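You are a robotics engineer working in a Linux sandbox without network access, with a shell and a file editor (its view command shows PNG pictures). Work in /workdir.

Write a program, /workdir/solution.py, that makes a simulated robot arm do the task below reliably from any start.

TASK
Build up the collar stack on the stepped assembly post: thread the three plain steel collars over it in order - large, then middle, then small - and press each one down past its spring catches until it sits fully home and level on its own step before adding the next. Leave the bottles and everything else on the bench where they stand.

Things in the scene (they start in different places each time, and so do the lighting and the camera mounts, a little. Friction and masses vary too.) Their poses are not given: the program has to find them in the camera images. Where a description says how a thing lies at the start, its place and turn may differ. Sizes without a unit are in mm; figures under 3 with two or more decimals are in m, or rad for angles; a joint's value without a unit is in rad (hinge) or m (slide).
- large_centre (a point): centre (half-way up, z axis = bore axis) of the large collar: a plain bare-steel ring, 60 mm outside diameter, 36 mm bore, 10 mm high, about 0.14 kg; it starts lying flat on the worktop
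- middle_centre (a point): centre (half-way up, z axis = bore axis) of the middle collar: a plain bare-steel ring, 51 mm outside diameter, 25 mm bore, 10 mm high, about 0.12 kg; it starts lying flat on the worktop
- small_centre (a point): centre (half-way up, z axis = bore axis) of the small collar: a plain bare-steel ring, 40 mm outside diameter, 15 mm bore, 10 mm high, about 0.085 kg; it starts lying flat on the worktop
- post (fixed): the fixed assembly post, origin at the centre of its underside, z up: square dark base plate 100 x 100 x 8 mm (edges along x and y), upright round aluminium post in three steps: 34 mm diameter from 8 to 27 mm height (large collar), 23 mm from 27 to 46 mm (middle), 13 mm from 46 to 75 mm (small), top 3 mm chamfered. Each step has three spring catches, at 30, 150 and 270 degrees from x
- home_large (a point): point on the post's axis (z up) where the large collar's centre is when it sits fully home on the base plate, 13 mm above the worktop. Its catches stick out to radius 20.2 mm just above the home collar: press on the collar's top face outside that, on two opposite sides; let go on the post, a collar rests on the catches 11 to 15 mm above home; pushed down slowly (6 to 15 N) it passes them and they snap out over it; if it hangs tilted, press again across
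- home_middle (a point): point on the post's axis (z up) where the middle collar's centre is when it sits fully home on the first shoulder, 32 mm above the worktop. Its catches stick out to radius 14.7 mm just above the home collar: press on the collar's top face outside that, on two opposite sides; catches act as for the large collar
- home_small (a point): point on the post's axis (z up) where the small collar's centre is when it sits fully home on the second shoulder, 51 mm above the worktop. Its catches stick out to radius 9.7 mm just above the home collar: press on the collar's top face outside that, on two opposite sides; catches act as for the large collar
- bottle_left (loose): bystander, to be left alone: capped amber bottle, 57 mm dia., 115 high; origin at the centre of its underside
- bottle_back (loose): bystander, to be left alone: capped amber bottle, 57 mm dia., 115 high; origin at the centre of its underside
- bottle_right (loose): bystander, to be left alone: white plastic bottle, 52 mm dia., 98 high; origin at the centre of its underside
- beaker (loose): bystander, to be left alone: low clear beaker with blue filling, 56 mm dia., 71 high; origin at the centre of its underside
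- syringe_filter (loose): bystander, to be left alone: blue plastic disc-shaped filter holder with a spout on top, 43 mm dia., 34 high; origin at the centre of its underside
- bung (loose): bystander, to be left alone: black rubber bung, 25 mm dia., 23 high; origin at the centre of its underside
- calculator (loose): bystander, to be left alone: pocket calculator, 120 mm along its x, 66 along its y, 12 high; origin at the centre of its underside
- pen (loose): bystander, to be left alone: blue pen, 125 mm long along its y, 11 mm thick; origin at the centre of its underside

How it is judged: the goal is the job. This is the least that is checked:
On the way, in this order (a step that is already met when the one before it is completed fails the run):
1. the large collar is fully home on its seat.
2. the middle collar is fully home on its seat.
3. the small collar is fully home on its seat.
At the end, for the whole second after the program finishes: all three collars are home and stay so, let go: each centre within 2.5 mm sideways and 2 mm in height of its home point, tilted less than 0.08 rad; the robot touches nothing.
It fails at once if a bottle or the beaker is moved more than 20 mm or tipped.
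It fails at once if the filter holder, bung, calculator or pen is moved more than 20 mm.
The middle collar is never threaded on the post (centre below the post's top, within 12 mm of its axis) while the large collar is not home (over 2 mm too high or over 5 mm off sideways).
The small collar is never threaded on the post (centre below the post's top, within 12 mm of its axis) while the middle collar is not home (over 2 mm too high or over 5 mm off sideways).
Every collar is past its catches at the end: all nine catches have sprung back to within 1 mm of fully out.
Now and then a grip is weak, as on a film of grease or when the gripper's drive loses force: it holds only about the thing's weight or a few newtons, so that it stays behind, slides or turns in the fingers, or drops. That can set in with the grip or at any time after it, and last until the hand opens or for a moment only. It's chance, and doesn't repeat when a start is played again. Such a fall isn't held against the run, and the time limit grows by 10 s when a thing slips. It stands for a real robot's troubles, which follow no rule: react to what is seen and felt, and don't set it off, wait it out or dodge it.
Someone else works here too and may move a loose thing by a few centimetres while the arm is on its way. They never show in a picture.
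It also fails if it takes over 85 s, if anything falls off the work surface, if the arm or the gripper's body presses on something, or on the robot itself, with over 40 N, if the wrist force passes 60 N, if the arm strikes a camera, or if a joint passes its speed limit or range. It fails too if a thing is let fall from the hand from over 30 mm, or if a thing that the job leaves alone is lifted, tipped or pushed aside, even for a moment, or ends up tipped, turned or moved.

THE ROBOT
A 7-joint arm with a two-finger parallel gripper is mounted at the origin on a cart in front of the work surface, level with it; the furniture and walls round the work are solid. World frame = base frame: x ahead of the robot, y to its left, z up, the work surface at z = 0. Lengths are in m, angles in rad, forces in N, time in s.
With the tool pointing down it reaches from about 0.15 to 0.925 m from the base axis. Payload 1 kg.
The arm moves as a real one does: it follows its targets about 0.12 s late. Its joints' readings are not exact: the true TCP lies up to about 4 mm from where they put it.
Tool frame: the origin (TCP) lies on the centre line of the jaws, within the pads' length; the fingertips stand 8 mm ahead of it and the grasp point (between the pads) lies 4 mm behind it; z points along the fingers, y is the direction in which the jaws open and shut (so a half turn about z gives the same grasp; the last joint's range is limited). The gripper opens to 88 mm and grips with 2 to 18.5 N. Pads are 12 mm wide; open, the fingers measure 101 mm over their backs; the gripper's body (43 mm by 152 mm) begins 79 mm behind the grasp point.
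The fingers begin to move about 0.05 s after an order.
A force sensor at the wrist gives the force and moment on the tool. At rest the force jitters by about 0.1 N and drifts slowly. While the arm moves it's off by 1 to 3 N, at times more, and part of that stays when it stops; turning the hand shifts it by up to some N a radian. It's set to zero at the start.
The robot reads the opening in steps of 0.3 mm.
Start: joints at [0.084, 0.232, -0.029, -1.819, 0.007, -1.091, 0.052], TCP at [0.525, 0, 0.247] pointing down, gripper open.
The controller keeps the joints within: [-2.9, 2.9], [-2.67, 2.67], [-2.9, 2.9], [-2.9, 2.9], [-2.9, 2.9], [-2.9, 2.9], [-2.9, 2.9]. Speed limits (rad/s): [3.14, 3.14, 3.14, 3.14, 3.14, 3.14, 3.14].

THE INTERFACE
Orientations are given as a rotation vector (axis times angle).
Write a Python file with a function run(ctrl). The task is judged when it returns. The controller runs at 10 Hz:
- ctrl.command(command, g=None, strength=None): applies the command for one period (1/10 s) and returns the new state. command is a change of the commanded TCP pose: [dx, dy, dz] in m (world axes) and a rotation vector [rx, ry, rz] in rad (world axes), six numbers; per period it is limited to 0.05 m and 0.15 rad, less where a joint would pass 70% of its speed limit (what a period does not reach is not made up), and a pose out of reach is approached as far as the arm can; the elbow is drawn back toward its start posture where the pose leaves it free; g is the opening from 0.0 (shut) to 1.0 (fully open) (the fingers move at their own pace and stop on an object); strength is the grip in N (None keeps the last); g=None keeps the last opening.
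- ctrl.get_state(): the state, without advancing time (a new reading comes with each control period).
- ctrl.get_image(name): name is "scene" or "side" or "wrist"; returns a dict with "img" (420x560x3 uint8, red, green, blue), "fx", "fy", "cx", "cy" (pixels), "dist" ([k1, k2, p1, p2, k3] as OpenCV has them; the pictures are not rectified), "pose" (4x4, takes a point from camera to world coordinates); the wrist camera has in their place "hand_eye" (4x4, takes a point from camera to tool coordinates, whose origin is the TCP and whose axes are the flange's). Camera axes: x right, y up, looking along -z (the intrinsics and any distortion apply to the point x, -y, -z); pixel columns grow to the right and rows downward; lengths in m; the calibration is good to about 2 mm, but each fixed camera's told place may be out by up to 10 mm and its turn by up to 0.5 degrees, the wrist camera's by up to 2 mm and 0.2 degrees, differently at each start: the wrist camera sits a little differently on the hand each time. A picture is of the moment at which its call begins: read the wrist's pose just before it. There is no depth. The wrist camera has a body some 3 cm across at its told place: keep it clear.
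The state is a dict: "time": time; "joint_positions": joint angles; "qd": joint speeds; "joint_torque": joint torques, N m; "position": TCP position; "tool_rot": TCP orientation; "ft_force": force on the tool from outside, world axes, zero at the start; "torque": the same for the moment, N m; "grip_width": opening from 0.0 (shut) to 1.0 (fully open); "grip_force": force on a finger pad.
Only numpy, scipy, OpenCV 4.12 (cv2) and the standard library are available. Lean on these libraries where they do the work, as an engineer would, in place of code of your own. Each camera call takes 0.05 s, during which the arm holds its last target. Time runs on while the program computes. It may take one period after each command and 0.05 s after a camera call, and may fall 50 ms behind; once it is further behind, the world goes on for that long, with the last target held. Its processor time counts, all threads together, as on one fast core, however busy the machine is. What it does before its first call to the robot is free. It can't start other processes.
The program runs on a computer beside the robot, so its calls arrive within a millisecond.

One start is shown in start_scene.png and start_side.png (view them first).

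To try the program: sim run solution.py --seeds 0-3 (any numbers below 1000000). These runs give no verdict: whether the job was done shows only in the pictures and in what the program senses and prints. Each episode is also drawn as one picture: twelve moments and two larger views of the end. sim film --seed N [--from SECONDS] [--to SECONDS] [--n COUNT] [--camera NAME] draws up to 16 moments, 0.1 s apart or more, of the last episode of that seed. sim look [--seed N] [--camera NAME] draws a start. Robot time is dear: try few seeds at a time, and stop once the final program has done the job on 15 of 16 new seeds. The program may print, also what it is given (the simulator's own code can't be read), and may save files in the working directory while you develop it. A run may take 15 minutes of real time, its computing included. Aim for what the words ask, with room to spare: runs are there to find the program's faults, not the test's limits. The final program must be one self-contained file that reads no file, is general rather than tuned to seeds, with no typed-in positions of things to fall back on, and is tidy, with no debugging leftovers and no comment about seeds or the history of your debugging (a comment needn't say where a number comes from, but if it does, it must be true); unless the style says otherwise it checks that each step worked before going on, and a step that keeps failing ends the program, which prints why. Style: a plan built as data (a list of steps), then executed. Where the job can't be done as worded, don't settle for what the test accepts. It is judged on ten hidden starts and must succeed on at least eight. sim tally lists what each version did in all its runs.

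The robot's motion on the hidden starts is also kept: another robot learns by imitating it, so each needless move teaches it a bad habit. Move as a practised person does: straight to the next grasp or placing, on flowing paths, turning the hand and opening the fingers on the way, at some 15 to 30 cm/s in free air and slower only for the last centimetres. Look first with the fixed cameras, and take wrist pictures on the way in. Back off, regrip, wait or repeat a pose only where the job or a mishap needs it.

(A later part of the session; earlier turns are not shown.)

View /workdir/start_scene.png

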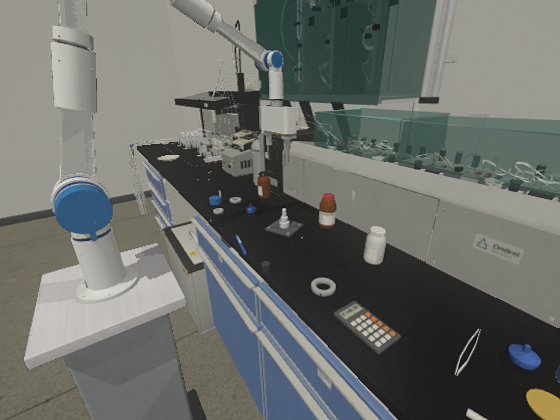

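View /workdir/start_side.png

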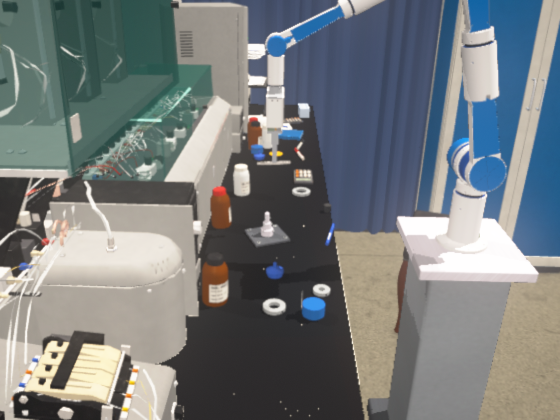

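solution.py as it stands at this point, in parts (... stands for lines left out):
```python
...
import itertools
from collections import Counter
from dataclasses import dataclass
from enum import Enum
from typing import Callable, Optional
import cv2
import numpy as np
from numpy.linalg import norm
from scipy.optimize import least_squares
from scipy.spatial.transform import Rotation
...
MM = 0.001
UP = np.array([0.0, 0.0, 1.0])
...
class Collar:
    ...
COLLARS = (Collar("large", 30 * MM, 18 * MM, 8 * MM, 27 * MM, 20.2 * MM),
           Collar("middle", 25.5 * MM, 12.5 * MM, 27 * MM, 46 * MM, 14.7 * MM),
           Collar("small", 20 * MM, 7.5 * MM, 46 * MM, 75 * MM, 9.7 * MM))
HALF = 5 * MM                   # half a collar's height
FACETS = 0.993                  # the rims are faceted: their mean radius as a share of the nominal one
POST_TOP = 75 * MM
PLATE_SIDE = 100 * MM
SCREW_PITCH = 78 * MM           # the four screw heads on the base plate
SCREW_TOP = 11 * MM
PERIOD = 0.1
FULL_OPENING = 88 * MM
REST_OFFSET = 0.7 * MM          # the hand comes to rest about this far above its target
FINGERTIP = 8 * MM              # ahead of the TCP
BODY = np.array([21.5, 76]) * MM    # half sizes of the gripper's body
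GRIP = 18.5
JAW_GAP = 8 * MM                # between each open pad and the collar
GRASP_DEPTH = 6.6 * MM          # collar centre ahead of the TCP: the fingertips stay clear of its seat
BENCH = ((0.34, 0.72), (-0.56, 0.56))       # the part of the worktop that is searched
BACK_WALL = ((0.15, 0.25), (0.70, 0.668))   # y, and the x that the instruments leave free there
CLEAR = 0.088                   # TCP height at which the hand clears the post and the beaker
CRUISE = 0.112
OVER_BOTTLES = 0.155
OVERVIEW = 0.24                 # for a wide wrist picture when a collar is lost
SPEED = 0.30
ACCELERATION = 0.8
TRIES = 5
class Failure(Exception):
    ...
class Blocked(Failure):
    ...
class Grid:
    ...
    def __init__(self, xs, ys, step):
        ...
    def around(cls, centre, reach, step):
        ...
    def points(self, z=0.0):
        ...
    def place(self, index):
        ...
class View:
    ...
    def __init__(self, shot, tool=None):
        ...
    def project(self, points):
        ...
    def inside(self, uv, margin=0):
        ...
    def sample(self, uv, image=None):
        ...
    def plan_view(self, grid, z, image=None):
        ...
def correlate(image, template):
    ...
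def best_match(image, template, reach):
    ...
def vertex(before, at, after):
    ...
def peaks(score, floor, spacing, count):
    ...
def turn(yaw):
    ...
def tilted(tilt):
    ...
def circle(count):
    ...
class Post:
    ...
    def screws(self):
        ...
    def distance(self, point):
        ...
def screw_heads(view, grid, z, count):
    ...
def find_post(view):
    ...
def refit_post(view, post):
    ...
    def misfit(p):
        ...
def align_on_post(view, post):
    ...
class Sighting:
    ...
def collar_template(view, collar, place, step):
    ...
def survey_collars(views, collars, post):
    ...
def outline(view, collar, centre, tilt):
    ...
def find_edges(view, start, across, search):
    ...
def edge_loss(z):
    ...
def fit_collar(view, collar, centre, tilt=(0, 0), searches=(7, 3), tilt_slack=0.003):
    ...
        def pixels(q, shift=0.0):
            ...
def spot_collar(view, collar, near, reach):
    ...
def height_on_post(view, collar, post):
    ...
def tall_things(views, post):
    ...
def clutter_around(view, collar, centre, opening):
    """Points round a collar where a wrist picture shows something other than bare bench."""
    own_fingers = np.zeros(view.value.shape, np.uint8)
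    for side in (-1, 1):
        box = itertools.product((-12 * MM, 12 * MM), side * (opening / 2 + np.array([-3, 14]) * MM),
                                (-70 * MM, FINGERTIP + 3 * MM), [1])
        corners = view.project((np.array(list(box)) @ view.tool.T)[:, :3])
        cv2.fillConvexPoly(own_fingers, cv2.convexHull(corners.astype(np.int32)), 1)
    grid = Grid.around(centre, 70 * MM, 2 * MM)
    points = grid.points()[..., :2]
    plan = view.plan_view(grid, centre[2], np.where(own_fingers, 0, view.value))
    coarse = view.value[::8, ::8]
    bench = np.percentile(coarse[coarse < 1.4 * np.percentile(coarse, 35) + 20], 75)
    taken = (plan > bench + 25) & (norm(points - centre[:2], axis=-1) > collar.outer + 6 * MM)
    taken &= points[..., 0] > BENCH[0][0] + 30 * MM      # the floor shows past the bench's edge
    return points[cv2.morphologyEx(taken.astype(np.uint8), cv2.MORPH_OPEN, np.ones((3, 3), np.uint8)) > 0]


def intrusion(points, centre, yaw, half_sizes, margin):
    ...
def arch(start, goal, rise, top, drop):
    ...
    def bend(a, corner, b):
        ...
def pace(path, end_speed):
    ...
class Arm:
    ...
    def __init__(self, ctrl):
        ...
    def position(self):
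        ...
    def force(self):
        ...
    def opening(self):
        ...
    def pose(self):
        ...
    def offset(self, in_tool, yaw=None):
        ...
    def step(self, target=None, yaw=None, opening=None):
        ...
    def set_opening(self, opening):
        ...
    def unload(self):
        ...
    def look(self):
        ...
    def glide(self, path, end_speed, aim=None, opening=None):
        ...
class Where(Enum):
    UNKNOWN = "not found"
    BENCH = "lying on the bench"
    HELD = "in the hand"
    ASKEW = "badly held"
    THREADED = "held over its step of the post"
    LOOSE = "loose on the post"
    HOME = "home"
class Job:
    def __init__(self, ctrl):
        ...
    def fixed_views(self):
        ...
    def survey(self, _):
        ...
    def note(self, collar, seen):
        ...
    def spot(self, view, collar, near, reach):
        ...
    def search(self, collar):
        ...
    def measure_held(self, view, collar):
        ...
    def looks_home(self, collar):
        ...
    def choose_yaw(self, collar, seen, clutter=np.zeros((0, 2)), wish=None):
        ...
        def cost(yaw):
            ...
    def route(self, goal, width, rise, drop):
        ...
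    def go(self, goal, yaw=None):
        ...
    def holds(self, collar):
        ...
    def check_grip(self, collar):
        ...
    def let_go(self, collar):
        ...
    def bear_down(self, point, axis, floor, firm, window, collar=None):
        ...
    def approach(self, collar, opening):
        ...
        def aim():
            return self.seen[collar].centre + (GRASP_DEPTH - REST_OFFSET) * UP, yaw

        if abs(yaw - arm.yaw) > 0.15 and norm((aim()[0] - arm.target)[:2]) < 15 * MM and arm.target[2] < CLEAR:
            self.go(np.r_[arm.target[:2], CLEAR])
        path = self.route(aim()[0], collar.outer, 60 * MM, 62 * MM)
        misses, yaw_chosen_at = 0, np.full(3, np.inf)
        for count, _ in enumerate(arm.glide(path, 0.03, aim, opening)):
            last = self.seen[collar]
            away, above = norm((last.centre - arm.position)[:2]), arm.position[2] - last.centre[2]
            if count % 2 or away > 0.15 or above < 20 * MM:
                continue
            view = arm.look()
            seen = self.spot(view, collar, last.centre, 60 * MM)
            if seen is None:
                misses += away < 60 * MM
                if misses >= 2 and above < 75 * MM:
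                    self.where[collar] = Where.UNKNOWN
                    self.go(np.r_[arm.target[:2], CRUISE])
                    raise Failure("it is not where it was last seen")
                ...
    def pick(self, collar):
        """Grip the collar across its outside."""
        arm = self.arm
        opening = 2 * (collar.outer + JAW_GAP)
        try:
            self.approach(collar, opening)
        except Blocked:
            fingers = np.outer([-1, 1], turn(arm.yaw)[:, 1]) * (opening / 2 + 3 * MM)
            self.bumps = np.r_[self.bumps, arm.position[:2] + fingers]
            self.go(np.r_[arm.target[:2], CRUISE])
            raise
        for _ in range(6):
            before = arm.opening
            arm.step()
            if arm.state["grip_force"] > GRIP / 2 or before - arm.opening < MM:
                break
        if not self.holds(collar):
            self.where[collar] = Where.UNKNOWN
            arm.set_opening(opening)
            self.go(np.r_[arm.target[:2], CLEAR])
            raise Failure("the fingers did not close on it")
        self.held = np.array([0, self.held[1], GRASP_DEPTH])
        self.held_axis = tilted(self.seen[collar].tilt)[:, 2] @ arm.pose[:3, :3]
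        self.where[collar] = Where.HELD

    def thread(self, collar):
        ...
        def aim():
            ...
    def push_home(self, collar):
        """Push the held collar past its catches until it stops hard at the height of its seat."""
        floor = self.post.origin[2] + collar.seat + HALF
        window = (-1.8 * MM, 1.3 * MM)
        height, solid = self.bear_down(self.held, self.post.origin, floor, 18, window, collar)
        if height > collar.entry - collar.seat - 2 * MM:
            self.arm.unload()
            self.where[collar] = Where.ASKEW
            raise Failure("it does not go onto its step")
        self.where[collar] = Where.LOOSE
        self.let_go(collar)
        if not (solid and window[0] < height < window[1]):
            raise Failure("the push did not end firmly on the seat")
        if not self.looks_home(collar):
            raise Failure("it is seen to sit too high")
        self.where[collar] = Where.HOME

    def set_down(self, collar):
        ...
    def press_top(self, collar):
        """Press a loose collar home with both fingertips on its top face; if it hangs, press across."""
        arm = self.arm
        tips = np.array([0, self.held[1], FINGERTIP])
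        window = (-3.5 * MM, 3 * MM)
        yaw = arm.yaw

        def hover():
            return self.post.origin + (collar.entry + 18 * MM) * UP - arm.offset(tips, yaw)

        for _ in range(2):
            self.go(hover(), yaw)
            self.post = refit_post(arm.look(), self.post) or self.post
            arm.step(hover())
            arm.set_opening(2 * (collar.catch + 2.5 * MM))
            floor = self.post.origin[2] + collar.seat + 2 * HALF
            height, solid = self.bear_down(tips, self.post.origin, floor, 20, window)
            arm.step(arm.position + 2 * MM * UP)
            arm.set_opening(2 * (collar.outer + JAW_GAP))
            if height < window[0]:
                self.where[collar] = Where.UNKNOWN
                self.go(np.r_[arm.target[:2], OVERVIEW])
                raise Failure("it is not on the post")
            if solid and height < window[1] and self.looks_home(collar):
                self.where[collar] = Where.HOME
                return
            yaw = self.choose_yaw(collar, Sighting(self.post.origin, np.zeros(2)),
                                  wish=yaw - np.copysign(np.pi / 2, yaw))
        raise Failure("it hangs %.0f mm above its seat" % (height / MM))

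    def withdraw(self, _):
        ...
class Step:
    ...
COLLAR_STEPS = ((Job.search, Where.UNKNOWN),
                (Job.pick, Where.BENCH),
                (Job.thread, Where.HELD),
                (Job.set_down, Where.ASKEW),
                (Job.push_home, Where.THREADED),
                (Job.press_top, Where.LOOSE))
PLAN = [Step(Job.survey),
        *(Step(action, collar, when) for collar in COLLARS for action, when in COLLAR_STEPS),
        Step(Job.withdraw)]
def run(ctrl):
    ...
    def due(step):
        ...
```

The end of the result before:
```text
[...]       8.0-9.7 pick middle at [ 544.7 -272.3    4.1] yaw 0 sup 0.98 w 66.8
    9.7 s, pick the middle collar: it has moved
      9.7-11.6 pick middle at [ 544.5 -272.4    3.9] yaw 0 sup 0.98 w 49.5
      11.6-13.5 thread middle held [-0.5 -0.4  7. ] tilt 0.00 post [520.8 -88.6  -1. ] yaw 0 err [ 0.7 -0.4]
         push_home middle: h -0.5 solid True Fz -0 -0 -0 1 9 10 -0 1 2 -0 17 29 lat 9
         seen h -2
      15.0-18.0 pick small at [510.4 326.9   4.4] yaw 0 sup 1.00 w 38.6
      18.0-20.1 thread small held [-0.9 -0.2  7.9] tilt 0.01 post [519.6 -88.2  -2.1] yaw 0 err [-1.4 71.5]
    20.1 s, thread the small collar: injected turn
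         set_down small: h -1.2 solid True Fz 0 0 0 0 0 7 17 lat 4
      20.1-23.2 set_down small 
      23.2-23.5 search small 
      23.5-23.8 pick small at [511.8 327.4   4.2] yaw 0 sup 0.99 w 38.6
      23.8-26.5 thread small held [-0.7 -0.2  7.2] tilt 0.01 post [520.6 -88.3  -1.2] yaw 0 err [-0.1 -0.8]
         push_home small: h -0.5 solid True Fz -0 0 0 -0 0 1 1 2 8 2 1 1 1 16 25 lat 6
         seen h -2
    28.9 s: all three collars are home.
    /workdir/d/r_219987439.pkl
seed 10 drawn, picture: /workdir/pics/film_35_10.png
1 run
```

```bash
cd /workdir; cat > t9.py <<'E'
from solution import *
import pickle,sys
np.set_printoptions(precision=0,suppress=True,linewidth=250)
def tool(s):
    T=np.eye(4);T[:3,:3]=Rotation.from_rotvec(s['tool_rot']).as_matrix();T[:3,3]=s['position'];return T
T=[]
for f,C in (('d/r_219835410.pkl',0),('d/r_219843080.pkl',1),('d/r_219809268.pkl',1),('d/r_219592086.pkl',2),('d/r_219086606.pkl',1),('d/r_219843080.pkl',0)):
    D=pickle.load(open(f,'rb'));C=COLLARS[C]
    for n,st,s,im in D['I']:
        if st=='pick '+C.name:
            v=View(im,tool(s));r=spot_collar(v,C,np.r_[s['position'][:2],HALF],.13)
            if r and norm((r.centre-s['position'])[:2])<.09:
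                I=im['img'][...,::-1].copy();p=clutter_around(v,C,r.centre,s['grip_width']*.088)
                for u in v.project(np.c_[p,np.full(len(p),r.centre[2])]):cv2.circle(I,tuple(u.astype(int)),1,(0,0,255),-1)
                T.append(I);break
cv2.imwrite('d/t.png',np.vstack([np.hstack(T[:3]),np.hstack(T[3:])]))
D=pickle.load(open('d/r_219304357.pkl','rb'));S=D['S']
for k,g in itertools.groupby(range(1,len(S)),lambda i:S[i]['step']):
    g=list(g);print(k);print('  v',np.array([norm(S[i]['position']-S[i-1]['position'])/(S[i]['time']-S[i-1]['time'])*100 for i in g]));print('  z',np.array([S[i]['position'][2]*1e3 for i in g]))
print(S[0]['time'])
E
python3 t9.py
python3 - <<'E'
s=open('/workdir/solution.py').read()
s=s.replace('''        raise Failure("it hangs''','''        self.where[collar] = Where.UNKNOWN
        self.go(np.r_[arm.target[:2], CRUISE])
        raise Failure("it hangs''')
open('/workdir/solution.py','w').write(s)
E
cat solution.py tail.py > dev.py; (cat dev.py f2.py; echo "DIST=dict(large=.058,middle=.05,small=.045)") > devf2.py; sim run devf2.py --seeds 17-19
```

View /workdir/d/t.png

```text
pick large
  v [ 4. 13. 20. 26. 29. 29. 29. 29. 23. 24. 23. 23. 21. 18. 16. 11.  8.  5.  4.  1.]
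  z [245. 239. 231. 220. 208. 195. 182. 169. 154. 145. 127. 112.  86.  69.  45.  34.  23.  18.  14.  13.]
thread large
  v [ 0.  4. 12. 16. 18. 20. 18. 23. 28. 23. 23. 28. 23. 23. 28. 23. 19. 17. 10. 13. 14.  8.  4.]
  z [ 13.  17.  29.  53.  70.  88. 105. 110. 113. 114. 114. 114. 114. 114. 114. 113. 109. 102.  90.  78.  64.  52.  48.]
push_home large
  v [4. 2. 2. 3. 2. 2. 2. 2. 3. 3. 3. 2. 1. 0. 1. 1.]
  z [44. 42. 40. 37. 35. 33. 32. 30. 27. 24. 21. 20. 20. 20. 19. 19.]
pick middle
  v [ 0.  5. 13. 19. 20. 19. 22. 26. 28. 29. 29. 23. 23. 18. 16. 15. 15. 11.  7.  6.  4.  1.]
  z [ 19.  24.  36.  55.  75.  91. 103. 111. 113. 114. 114. 112. 108.  98.  85.  63.  48.  31.  24.  18.  14.  13.]
thread middle
  v [ 0.  5. 13. 16. 18. 20. 19. 24. 29. 24. 24. 29. 22. 17. 14.  9.  8.  7.]
  z [ 13.  17.  30.  54.  71.  89. 105. 110. 114. 114. 114. 113. 109. 103.  94.  81.  73.  67.]
push_home middle
  v [3. 1. 2. 3. 2. 2. 3. 4. 3. 3. 1. 0. 0. 0. 1.]
  z [62. 61. 58. 56. 54. 52. 49. 46. 43. 40. 40. 39. 39. 39. 39.]
pick small
  v [ 0.  5. 13. 18. 19. 21. 27. 29. 29. 29. 29. 24. 24. 23. 19. 16. 16. 16. 11.  8.  4.  4.  1.]
  z [ 39.  44.  56.  74.  90. 102. 110. 113. 114. 115. 115. 114. 114. 108. 100.  82.  68.  44.  33.  22.  17.  13.  12.]
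thread small
  v [ 0.  4. 12. 17. 18. 20. 19. 23. 29. 24. 23. 29. 24. 23. 27. 17. 10.  9.  5.]
  z [ 12.  16.  28.  53.  71.  89. 105. 110. 113. 114. 114. 114. 114. 113. 112. 111. 107. 101.  95.]
push_home small
  v [3. 3. 3. 3. 3. 3. 3. 2. 2. 4. 2. 3. 3. 1. 2. 0. 0. 1.]
  z [92. 89. 86. 83. 80. 77. 75. 73. 71. 67. 65. 62. 59. 58. 58. 58. 58. 57.]
withdraw 
  v [ 0.  4. 11. 15. 12.  8.]
  z [ 57.  62.  73.  88. 100. 107.]
0.325
seed 17: ran (30.46 s, 0.16 s of it while the program computed)
  peaks (forces smoothed over 0.04 s; joint_speed as a share of its limit): {'wrist_N': 28.53, 'joint_speed': 0.43}
  printed:
      0.0-2.7 pick large at [ 422.  -299.8    6.3] yaw 0 sup 0.97 w 58.9
       inject drop at [ 517.3 -106.5  112.8] d 52
      2.7-4.5 thread large held [-0.5  0.8  7.2] tilt 0.00 post [542.1 -61.1   1.1] yaw 0 err [-2.  -3.1]
    4.5 s, thread the large collar: it slipped out of the fingers
      4.5-4.9 search large 
      4.9-6.6 pick large at [ 505.6 -140.1    6.1] yaw 40 sup 0.88 w 59.5
      6.6-8.3 thread large held [-0.4  0.8  7.2] tilt 0.00 post [541.  -59.8   0.6] yaw 40 err [ 0.8 -0.3]
         push_home large: h -0.1 solid True Fz -0 0 0 0 10 8 6 11 4 1 17 26 lat 6
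         seen h 1
      9.9-12.7 pick middle at [481.8 307.4   5.7] yaw 40 sup 0.92 w 50.5
       inject drop at [535.7 -28.6 109.1] d 31
      12.7-15.1 thread middle held [-0.1  0.7  6.5] tilt 0.01 post [540.7 -59.5   0.9] yaw 40 err [ 0.5 -0.7]
    15.1 s, thread the middle collar: it slipped out of the fingers
      15.1-15.7 search middle 
         press_top middle: h 2.4 solid True Fz 0 -0 0 3 6 6 5 5 9 11 4 5 4 10 17 22 24 lat 6
         seen h 0
      15.7-18.8 press_top middle 
      18.8-21.2 pick small at [433.7 170.6   5.2] yaw 40 sup 0.97 w 38.6
       inject drop at [522.5 -18.6 112. ] d 45
      21.2-23.0 thread small held [-0.4  0.8  6.9] tilt 0.00 post [540.  -59.9   0.7] yaw 40 err [-1.8  2.4]
    23.0 s, thread the small collar: it slipped out of the fingers
      23.0-23.5 search small 
      23.5-25.1 pick small at [520.1  10.3   8.4] yaw 70 sup 0.93 w 39.2
      25.1-26.5 thread small held [-0.5  0.9  9.1] tilt 0.25 post [541.2 -59.2   1. ] yaw 70 err [-0.1  0.3]
         push_home small: h -1.5 solid True Fz -0 0 -0 -0 0 -0 -0 -0 1 1 8 1 2 1 1 12 20 lat 4
         seen h -2
    29.2 s: all three collars are home.
    /workdir/d/r_220212007.pkl
seed 18: ran (27.32 s, 0.47 s of it while the program computed)
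  peaks (forces smoothed over 0.04 s; joint_speed as a share of its limit): {'wrist_N': 31.56, 'joint_speed': 0.53}; upsets: ['collar_large was moved 35 mm at 1.2 s']
  printed:
      0.0-2.7 pick large at [ 615.9 -182.5    6.7] yaw 20 sup 0.99 w 57.5
       inject drop at [557.9 -25.8 111.1] d 46
      2.7-4.4 thread large held [-0.8  1.4  7.2] tilt 0.01 post [541.3  16.9   0.8] yaw 20 err [ 0.6 -1.9]
    4.4 s, thread the large collar: it slipped out of the fingers
      4.4-4.9 search large 
         press_top large: h -0.1 solid True Fz 0 1 1 1 3 5 9 6 3 1 -0 19 31 lat 8
         seen h 0
      4.9-7.9 press_top large 
      7.9-10.7 pick middle at [580.1 363.2   6.3] yaw -52 sup 0.98 w 50.5
       inject drop at [545.7  48.2 108.8] d 32
      10.7-13.0 thread middle held [-0.5  1.3  6.9] tilt 0.01 post [540.2  17.1   0.9] yaw -52 err [-0.7 -0.8]
    13.0 s, thread the middle collar: it slipped out of the fingers
      13.0-13.6 search middle 
         press_top middle: h -0.4 solid True Fz -0 -0 0 3 5 4 4 7 8 4 -1 12 25 lat 9
         seen h 0
      13.6-16.3 press_top middle 
      16.3-18.4 pick small at [451.4 169.9   6.1] yaw -52 sup 0.99 w 38.2
       inject drop at [519.6  56.3 112.5] d 44
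      18.4-20.0 thread small held [ 0.4  1.3 10.3] tilt 0.00 post [540.5  17.2   0.7] yaw -52 err [-1.4  1.8]
    20.0 s, thread the small collar: it slipped out of the fingers
      20.0-20.4 search small 
      20.4-22.1 pick small at [494.9 101.7   5.3] yaw -52 sup 0.99 w 39.2
      22.1-23.6 thread small held [-0.1  1.4  6.3] tilt 0.00 post [540.5  17.8   0.3] yaw -52 err [ 0.9 -1.5]
         push_home small: h 0.5 solid True Fz -0 -0 -1 -1 -0 -0 -0 5 9 -1 0 1 -1 13 26 lat 9
         seen h -2
    26.0 s: all three collars are home.
    /workdir/d/r_220196621.pkl
seed 19: ran (29.12 s, 0.17 s of it while the program computed)
  peaks (forces smoothed over 0.04 s; joint_speed as a share of its limit): {'wrist_N': 34.2, 'joint_speed': 0.2}
  printed:
      0.0-2.9 pick large at [463.2 383.3   4.5] yaw 0 sup 0.96 w 59.2
       inject drop at [507.9  97.7 110.9] d 43
      2.9-5.1 thread large held [-0.5 -0.1  6.1] tilt 0.01 post [513.4  55.5   0. ] yaw 0 err [-0.1  1.1]
    5.1 s, thread the large collar: it slipped out of the fingers
      5.1-5.5 search large 
      5.5-7.2 pick large at [517.7 153.    4.6] yaw 20 sup 0.98 w 59.5
      7.2-8.9 thread large held [-0.6 -0.   6.2] tilt 0.00 post [512.1  54.3  -1.4] yaw 20 err [0.7 0.8]
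         push_home large: h 1.0 solid True Fz -0 -0 -0 5 14 8 9 6 4 4 22 33 lat 9
         seen h 0
      10.4-13.0 pick middle at [ 503.7 -225.7    3.6] yaw 0 sup 0.97 w 49.9
       inject drop at [513.3  24.6 108.5] d 30
      13.0-15.1 thread middle held [-0.6  0.   5.9] tilt 0.01 post [512.1  54.2  -0.9] yaw 0 err [-0.5 -1.2]
    15.1 s, thread the middle collar: it slipped out of the fingers
      15.1-15.6 search middle 
         press_top middle: h 1.5 solid True Fz 0 -0 5 8 7 7 5 8 1 0 -0 17 29 lat 9
         seen h -1
      15.6-18.3 press_top middle 
      18.3-20.4 pick small at [431.  149.6   4.1] yaw 0 sup 0.98 w 39.2
       inject drop at [498.8  71.1 109.5] d 21
      20.4-21.9 thread small held [-0.5  0.   6.5] tilt 0.00 post [512.1  54.7  -0.7] yaw 0 err [-0.7 -0.5]
    21.9 s, thread the small collar: it slipped out of the fingers
      21.9-22.3 search small 
      22.3-24.0 pick small at [442.8 126.    3.2] yaw 0 sup 0.99 w 38.6
      24.0-25.5 thread small held [-0.5  0.   5.6] tilt 0.00 post [512.6  54.5  -0.9] yaw 0 err [ 0.3 -0.5]
         push_home small: h 0.5 solid True Fz 0 0 1 0 0 0 0 7 3 2 2 2 0 23 lat 8
         seen h -2
    27.8 s: all three collars are home.
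    /workdir/d/r_220213156.pkl
seed 17 drawn, picture: /workdir/pics/film_38_17.png
seed 18 drawn, picture: /workdir/pics/film_38_18.png
seed 19 drawn, picture: /workdir/pics/film_38_19.png
3 run
```

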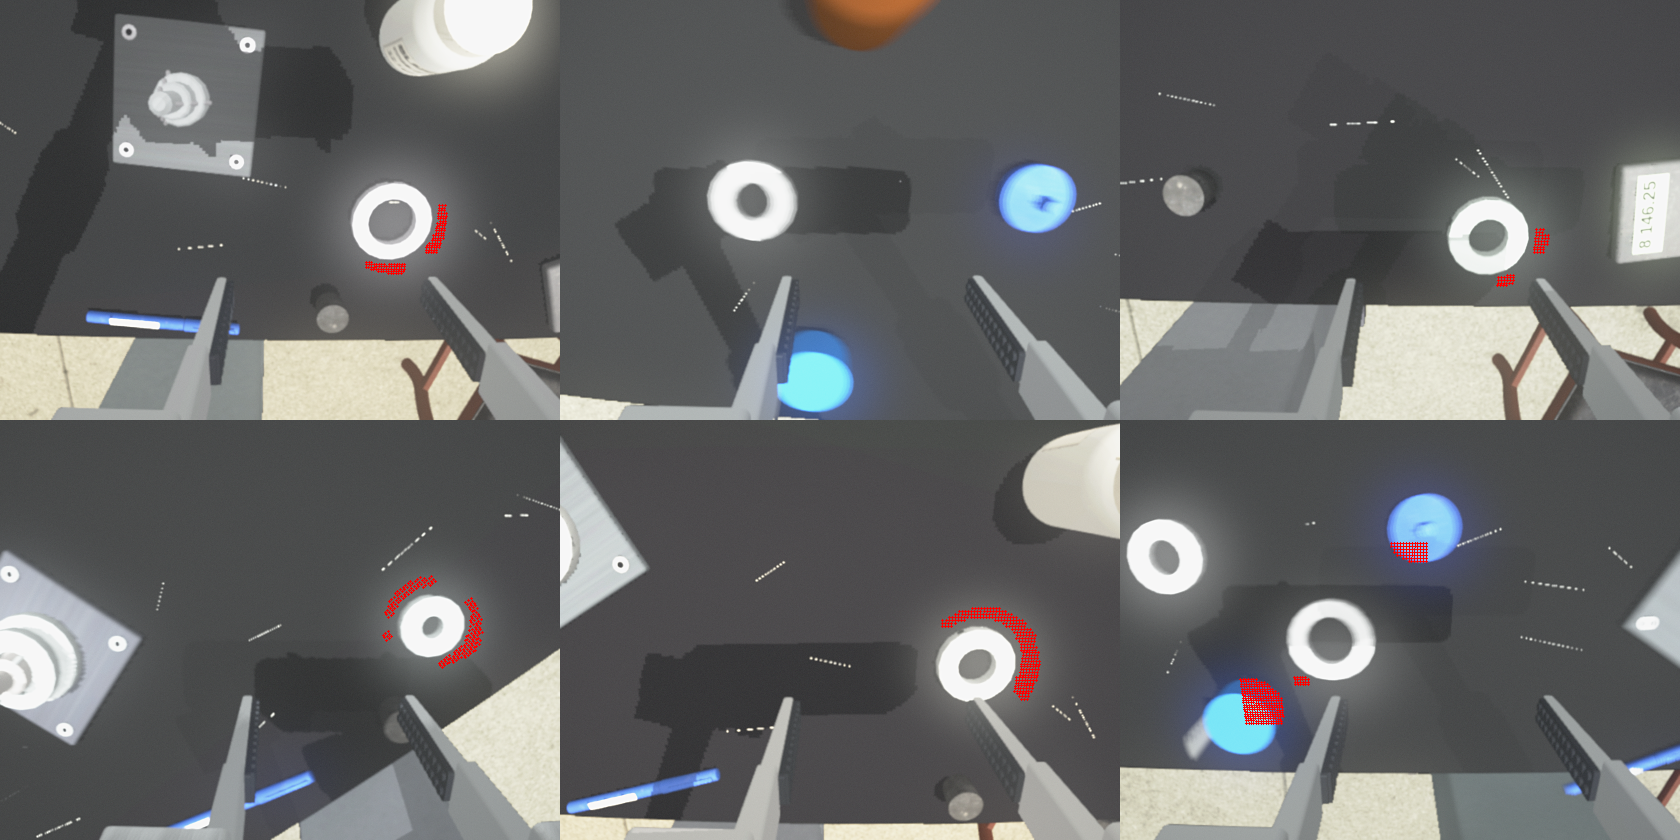

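```bash
cd /workdir; python3 - <<'E'
s=open('/workdir/solution.py').read()
a="    taken = (plan > bench + 25) & (norm(points - centre[:2], axis=-1) > collar.outer + 6 * MM)\n"
assert a in s
s=s.replace(a,'''    gap = norm(points - centre[:2], axis=-1) - collar.outer
    glare = 60 * np.exp(-gap / (15 * MM))
    taken = (plan > bench + 25 + glare) & (gap > 6 * MM)
''')
s=s.replace("window = (-1.8 * MM, 1.3 * MM)","window = (-2.2 * MM, 1.8 * MM)")
open('/workdir/solution.py','w').write(s)
E
cat > t10.py <<'E'
from solution import *
import solution,pickle,glob
np.set_printoptions(precision=1,suppress=True,linewidth=250)
def tool(s):
    T=np.eye(4);T[:3,:3]=Rotation.from_rotvec(s['tool_rot']).as_matrix();T[:3,3]=s['position'];return T
for f in sorted(glob.glob('d/r_*.pkl')):
    D=pickle.load(open(f,'rb'));o=[]
    for n,st,s,im in D['I']:
        if st.startswith('pick'):
            C=[c for c in COLLARS if c.name in st][0]
            v=View(im,tool(s));r=spot_collar(v,C,np.r_[s['position'][:2],HALF],.1)
            if r and norm((r.centre-s['position'])[:2])<.09 and s['position'][2]>.065:
                p=clutter_around(v,C,r.centre,s['grip_width']*.088)
                o.append('%s%.0f'%(C.name[0],(norm(p-r.centre[:2],axis=1).min(initial=.1)-C.outer)*1e3))
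    print(f,*o)
T=[]
for f in ('d/r_220212007.pkl','d/r_220213156.pkl'):
    D=pickle.load(open(f,'rb'));ev=D['ev'][-1];post=Post(*ev[3])
    for n,st,s,im in D['I']:
        if n=='wrist' and st.split()[0] in('thread','push_home','press_top') and post.distance(s['position'])<.09:
            v=View(im,tool(s));q=refit_post(v,post);print(st,s['position']*1e3,q and q.origin*1e3)
            if st=='press_top middle':T.append(cv2.resize(im['img'][130:420,170:470,::-1],None,fx=2.5,fy=2.5,interpolation=cv2.INTER_CUBIC))
    for s in D['S']:
        if s['step']=='press_top middle' and s['position'][2]<.056:print('   ',s['position']*1e3,s['ft_force'],s['grip_width']*88)
cv2.imwrite('d/t.png',np.vstack([np.hstack(T[:2]),np.hstack(T[2:4])]))
E
python3 t10.py
```

View /workdir/d/t.png

```text
d/r_219086606.pkl l36 l36 m75 m75 m75 s39 s39 s39
d/r_219097592.pkl l70 l70 l70 m51 m51 m51 s80 s80
d/r_219103224.pkl l70 l70 l70 m75 m75 s80 s80 s80
d/r_219110508.pkl l70 l70 m49 m49 s49 s50 s80
d/r_219289780.pkl l70 l70 l70 m75 m75 s80 s80
d/r_219296177.pkl l65 l66 l66 m44 m75 s80 s80
d/r_219303033.pkl l70 l70 l70 m58 m75 m75 s80 s80
d/r_219304357.pkl l70 l70 l70 m75 m75 s80 s40 s38 s38
d/r_219371181.pkl l28 l28 l26
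d/r_219413432.pkl l70 l63 l70 m75 m75 m75 s80 s80
d/r_219569759.pkl l48 l47 l47 l6 l6 l10 l9 l10 m75 m75 m6 m27 s80 s80 s80 s66 s66 s66 s66
d/r_219592086.pkl l11 l10 l11 l6 l6 l6 l6 m33 m33 m37 m9 m9 m7 m9 s80 s46 s80 s80 s59 s43 s6 s6 s6
d/r_219809268.pkl l52 l46 l46 m75 m75 m75 s40 s32
d/r_219835410.pkl l70 l70 l70 l70 m75 m75 s80 s44 s48 s48
d/r_219843080.pkl l31 l36 m75 m75 m75 s80 s80 s80
d/r_219987439.pkl l47 l47 l46 l46 m29 m26 m21 m24 s45 s47 s47 s47
d/r_220196621.pkl l70 l70 l70 m56 m16 m22 m25 s55 s55 s10 s22 s38
d/r_220212007.pkl l33 l34 l11 l9 l6 l6 m31 m41 s59 s80 s80 s6 s6 s13 s19
d/r_220213156.pkl l32 l31 l8 l8 l8 m75 m75 m75 s52 s47 s48 s29
thread large [ 501.5 -138.6  114.3] [542.1 -61.1   1. ]
thread large [ 503.8 -139.6   29.2] [542.4 -60.9   0.8]
thread large [ 510.  -131.6   93.1] [542.4 -60.6   1. ]
thread large [531.9 -84.7 111.2] [541.6 -59.9   1.1]
thread large [543.3 -58.5  78.6] [541.1 -59.7   0.6]
thread large [541.6 -59.3  48.6] [541.  -59.8   0.6]
push_home large [540.9 -59.3  19.7] [541.2 -59.8   0.6]
thread middle [535.7 -28.6 109.1] [540.7 -59.5   0.9]
press_top middle [541.1 -59.   79.2] [541.2 -59.7   0.6]
press_top middle [543.4 -62.1  48.8] [541.1 -59.8   0.6]
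thread small [508.7  12.2 113.6] [540.  -59.9   0.7]
thread small [518.4  10.1  30.5] None
thread small [522.7   4.1  93. ] [540.2 -59.4   0.5]
thread small [534.4 -36.7 114.6] [540.8 -59.1   1. ]
thread small [540.4 -58.1 103.3] [541.2 -59.2   1. ]
push_home small [540.2 -58.3  58.8] [541.2 -59.5   0.4]
    [544.9 -63.1  54.1] [ 3.7 -4.   4.1] 34.58483885610531
    [544.7 -63.3  52.6] [ 3.3 -3.6  4.7] 34.58483885610531
    [545.1 -63.2  50.7] [ 3.3 -2.9  4.2] 34.58483885610531
    [545.1 -63.1  49.2] [ 2.8 -3.  10.3] 34.58483885610531
    [545.2 -63.   48.6] [ 0.3 -2.2 17.1] 34.58483885610531
    [545.3 -63.   48.2] [-1.5 -1.4 22.6] 34.58483885610531
    [545.3 -63.   48.1] [-3.1 -1.  24.6] 34.58483885610531
    [545.3 -63.   48.2] [-1.7 -0.8 19.6] 34.58483885610531
    [544.8 -62.7  48.7] [ 0.6 -0.1 -0.1] 38.57539718565592
    [543.5 -61.9  48.7] [-0.2  0.1  0.4] 54.87017703132092
    [543.4 -62.1  48.8] [-0.5 -0.1  0.2] 65.51166591012256
thread large [503.1 131.6 112.4] None
thread large [517.3 143.7  93.1] None
thread large [516.8  85.  110.2] None
thread large [515.1  56.5  78.3] [512.1  54.5  -2.2]
thread large [513.4  55.3  45.4] [512.1  54.3  -1.3]
push_home large [513.2  53.3  18.1] [512.1  54.2  -0.9]
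thread middle [513.3  24.6 108.5] None
press_top middle [513.   54.6  77.3] [512.   54.8  -1.5]
press_top middle [510.2  53.9  45.7] [512.1  54.7  -0.7]
thread small [482.2  92.  112.4] None
thread small [485.4  84.4 111.8] None
thread small [511.3  55.2  98.7] [512.5  54.5  -0.9]
push_home small [513.9  53.9  55.9] [512.   54.7  -0.9]
    [513.5  49.   53.6] [ 1.4 -4.3  1.4] 34.58483885610531
    [513.   49.5  51. ] [ 0.9 -2.3  0.1] 34.58483885610531
    [510.9  52.6  47.3] [-0.2 -0.1 -0.3] 34.25229232864277
    [511.   52.8  45.2] [-3.6  0.3 16.7] 34.25229232864277
    [511.2  52.8  45. ] [-9.1 -1.  29.2] 34.25229232864277
    [511.3  52.8  45. ] [-9.5 -1.7 26.8] 34.25229232864277
    [511.3  53.3  45.5] [ 0.4 -0.4  0.2] 38.57539718565592
    [510.5  53.7  45.5] [ 0.2 -0.1 -0.3] 54.53763050385838
    [510.2  53.9  45.7] [0.1 0.1 0. ] 65.51166591012256
```

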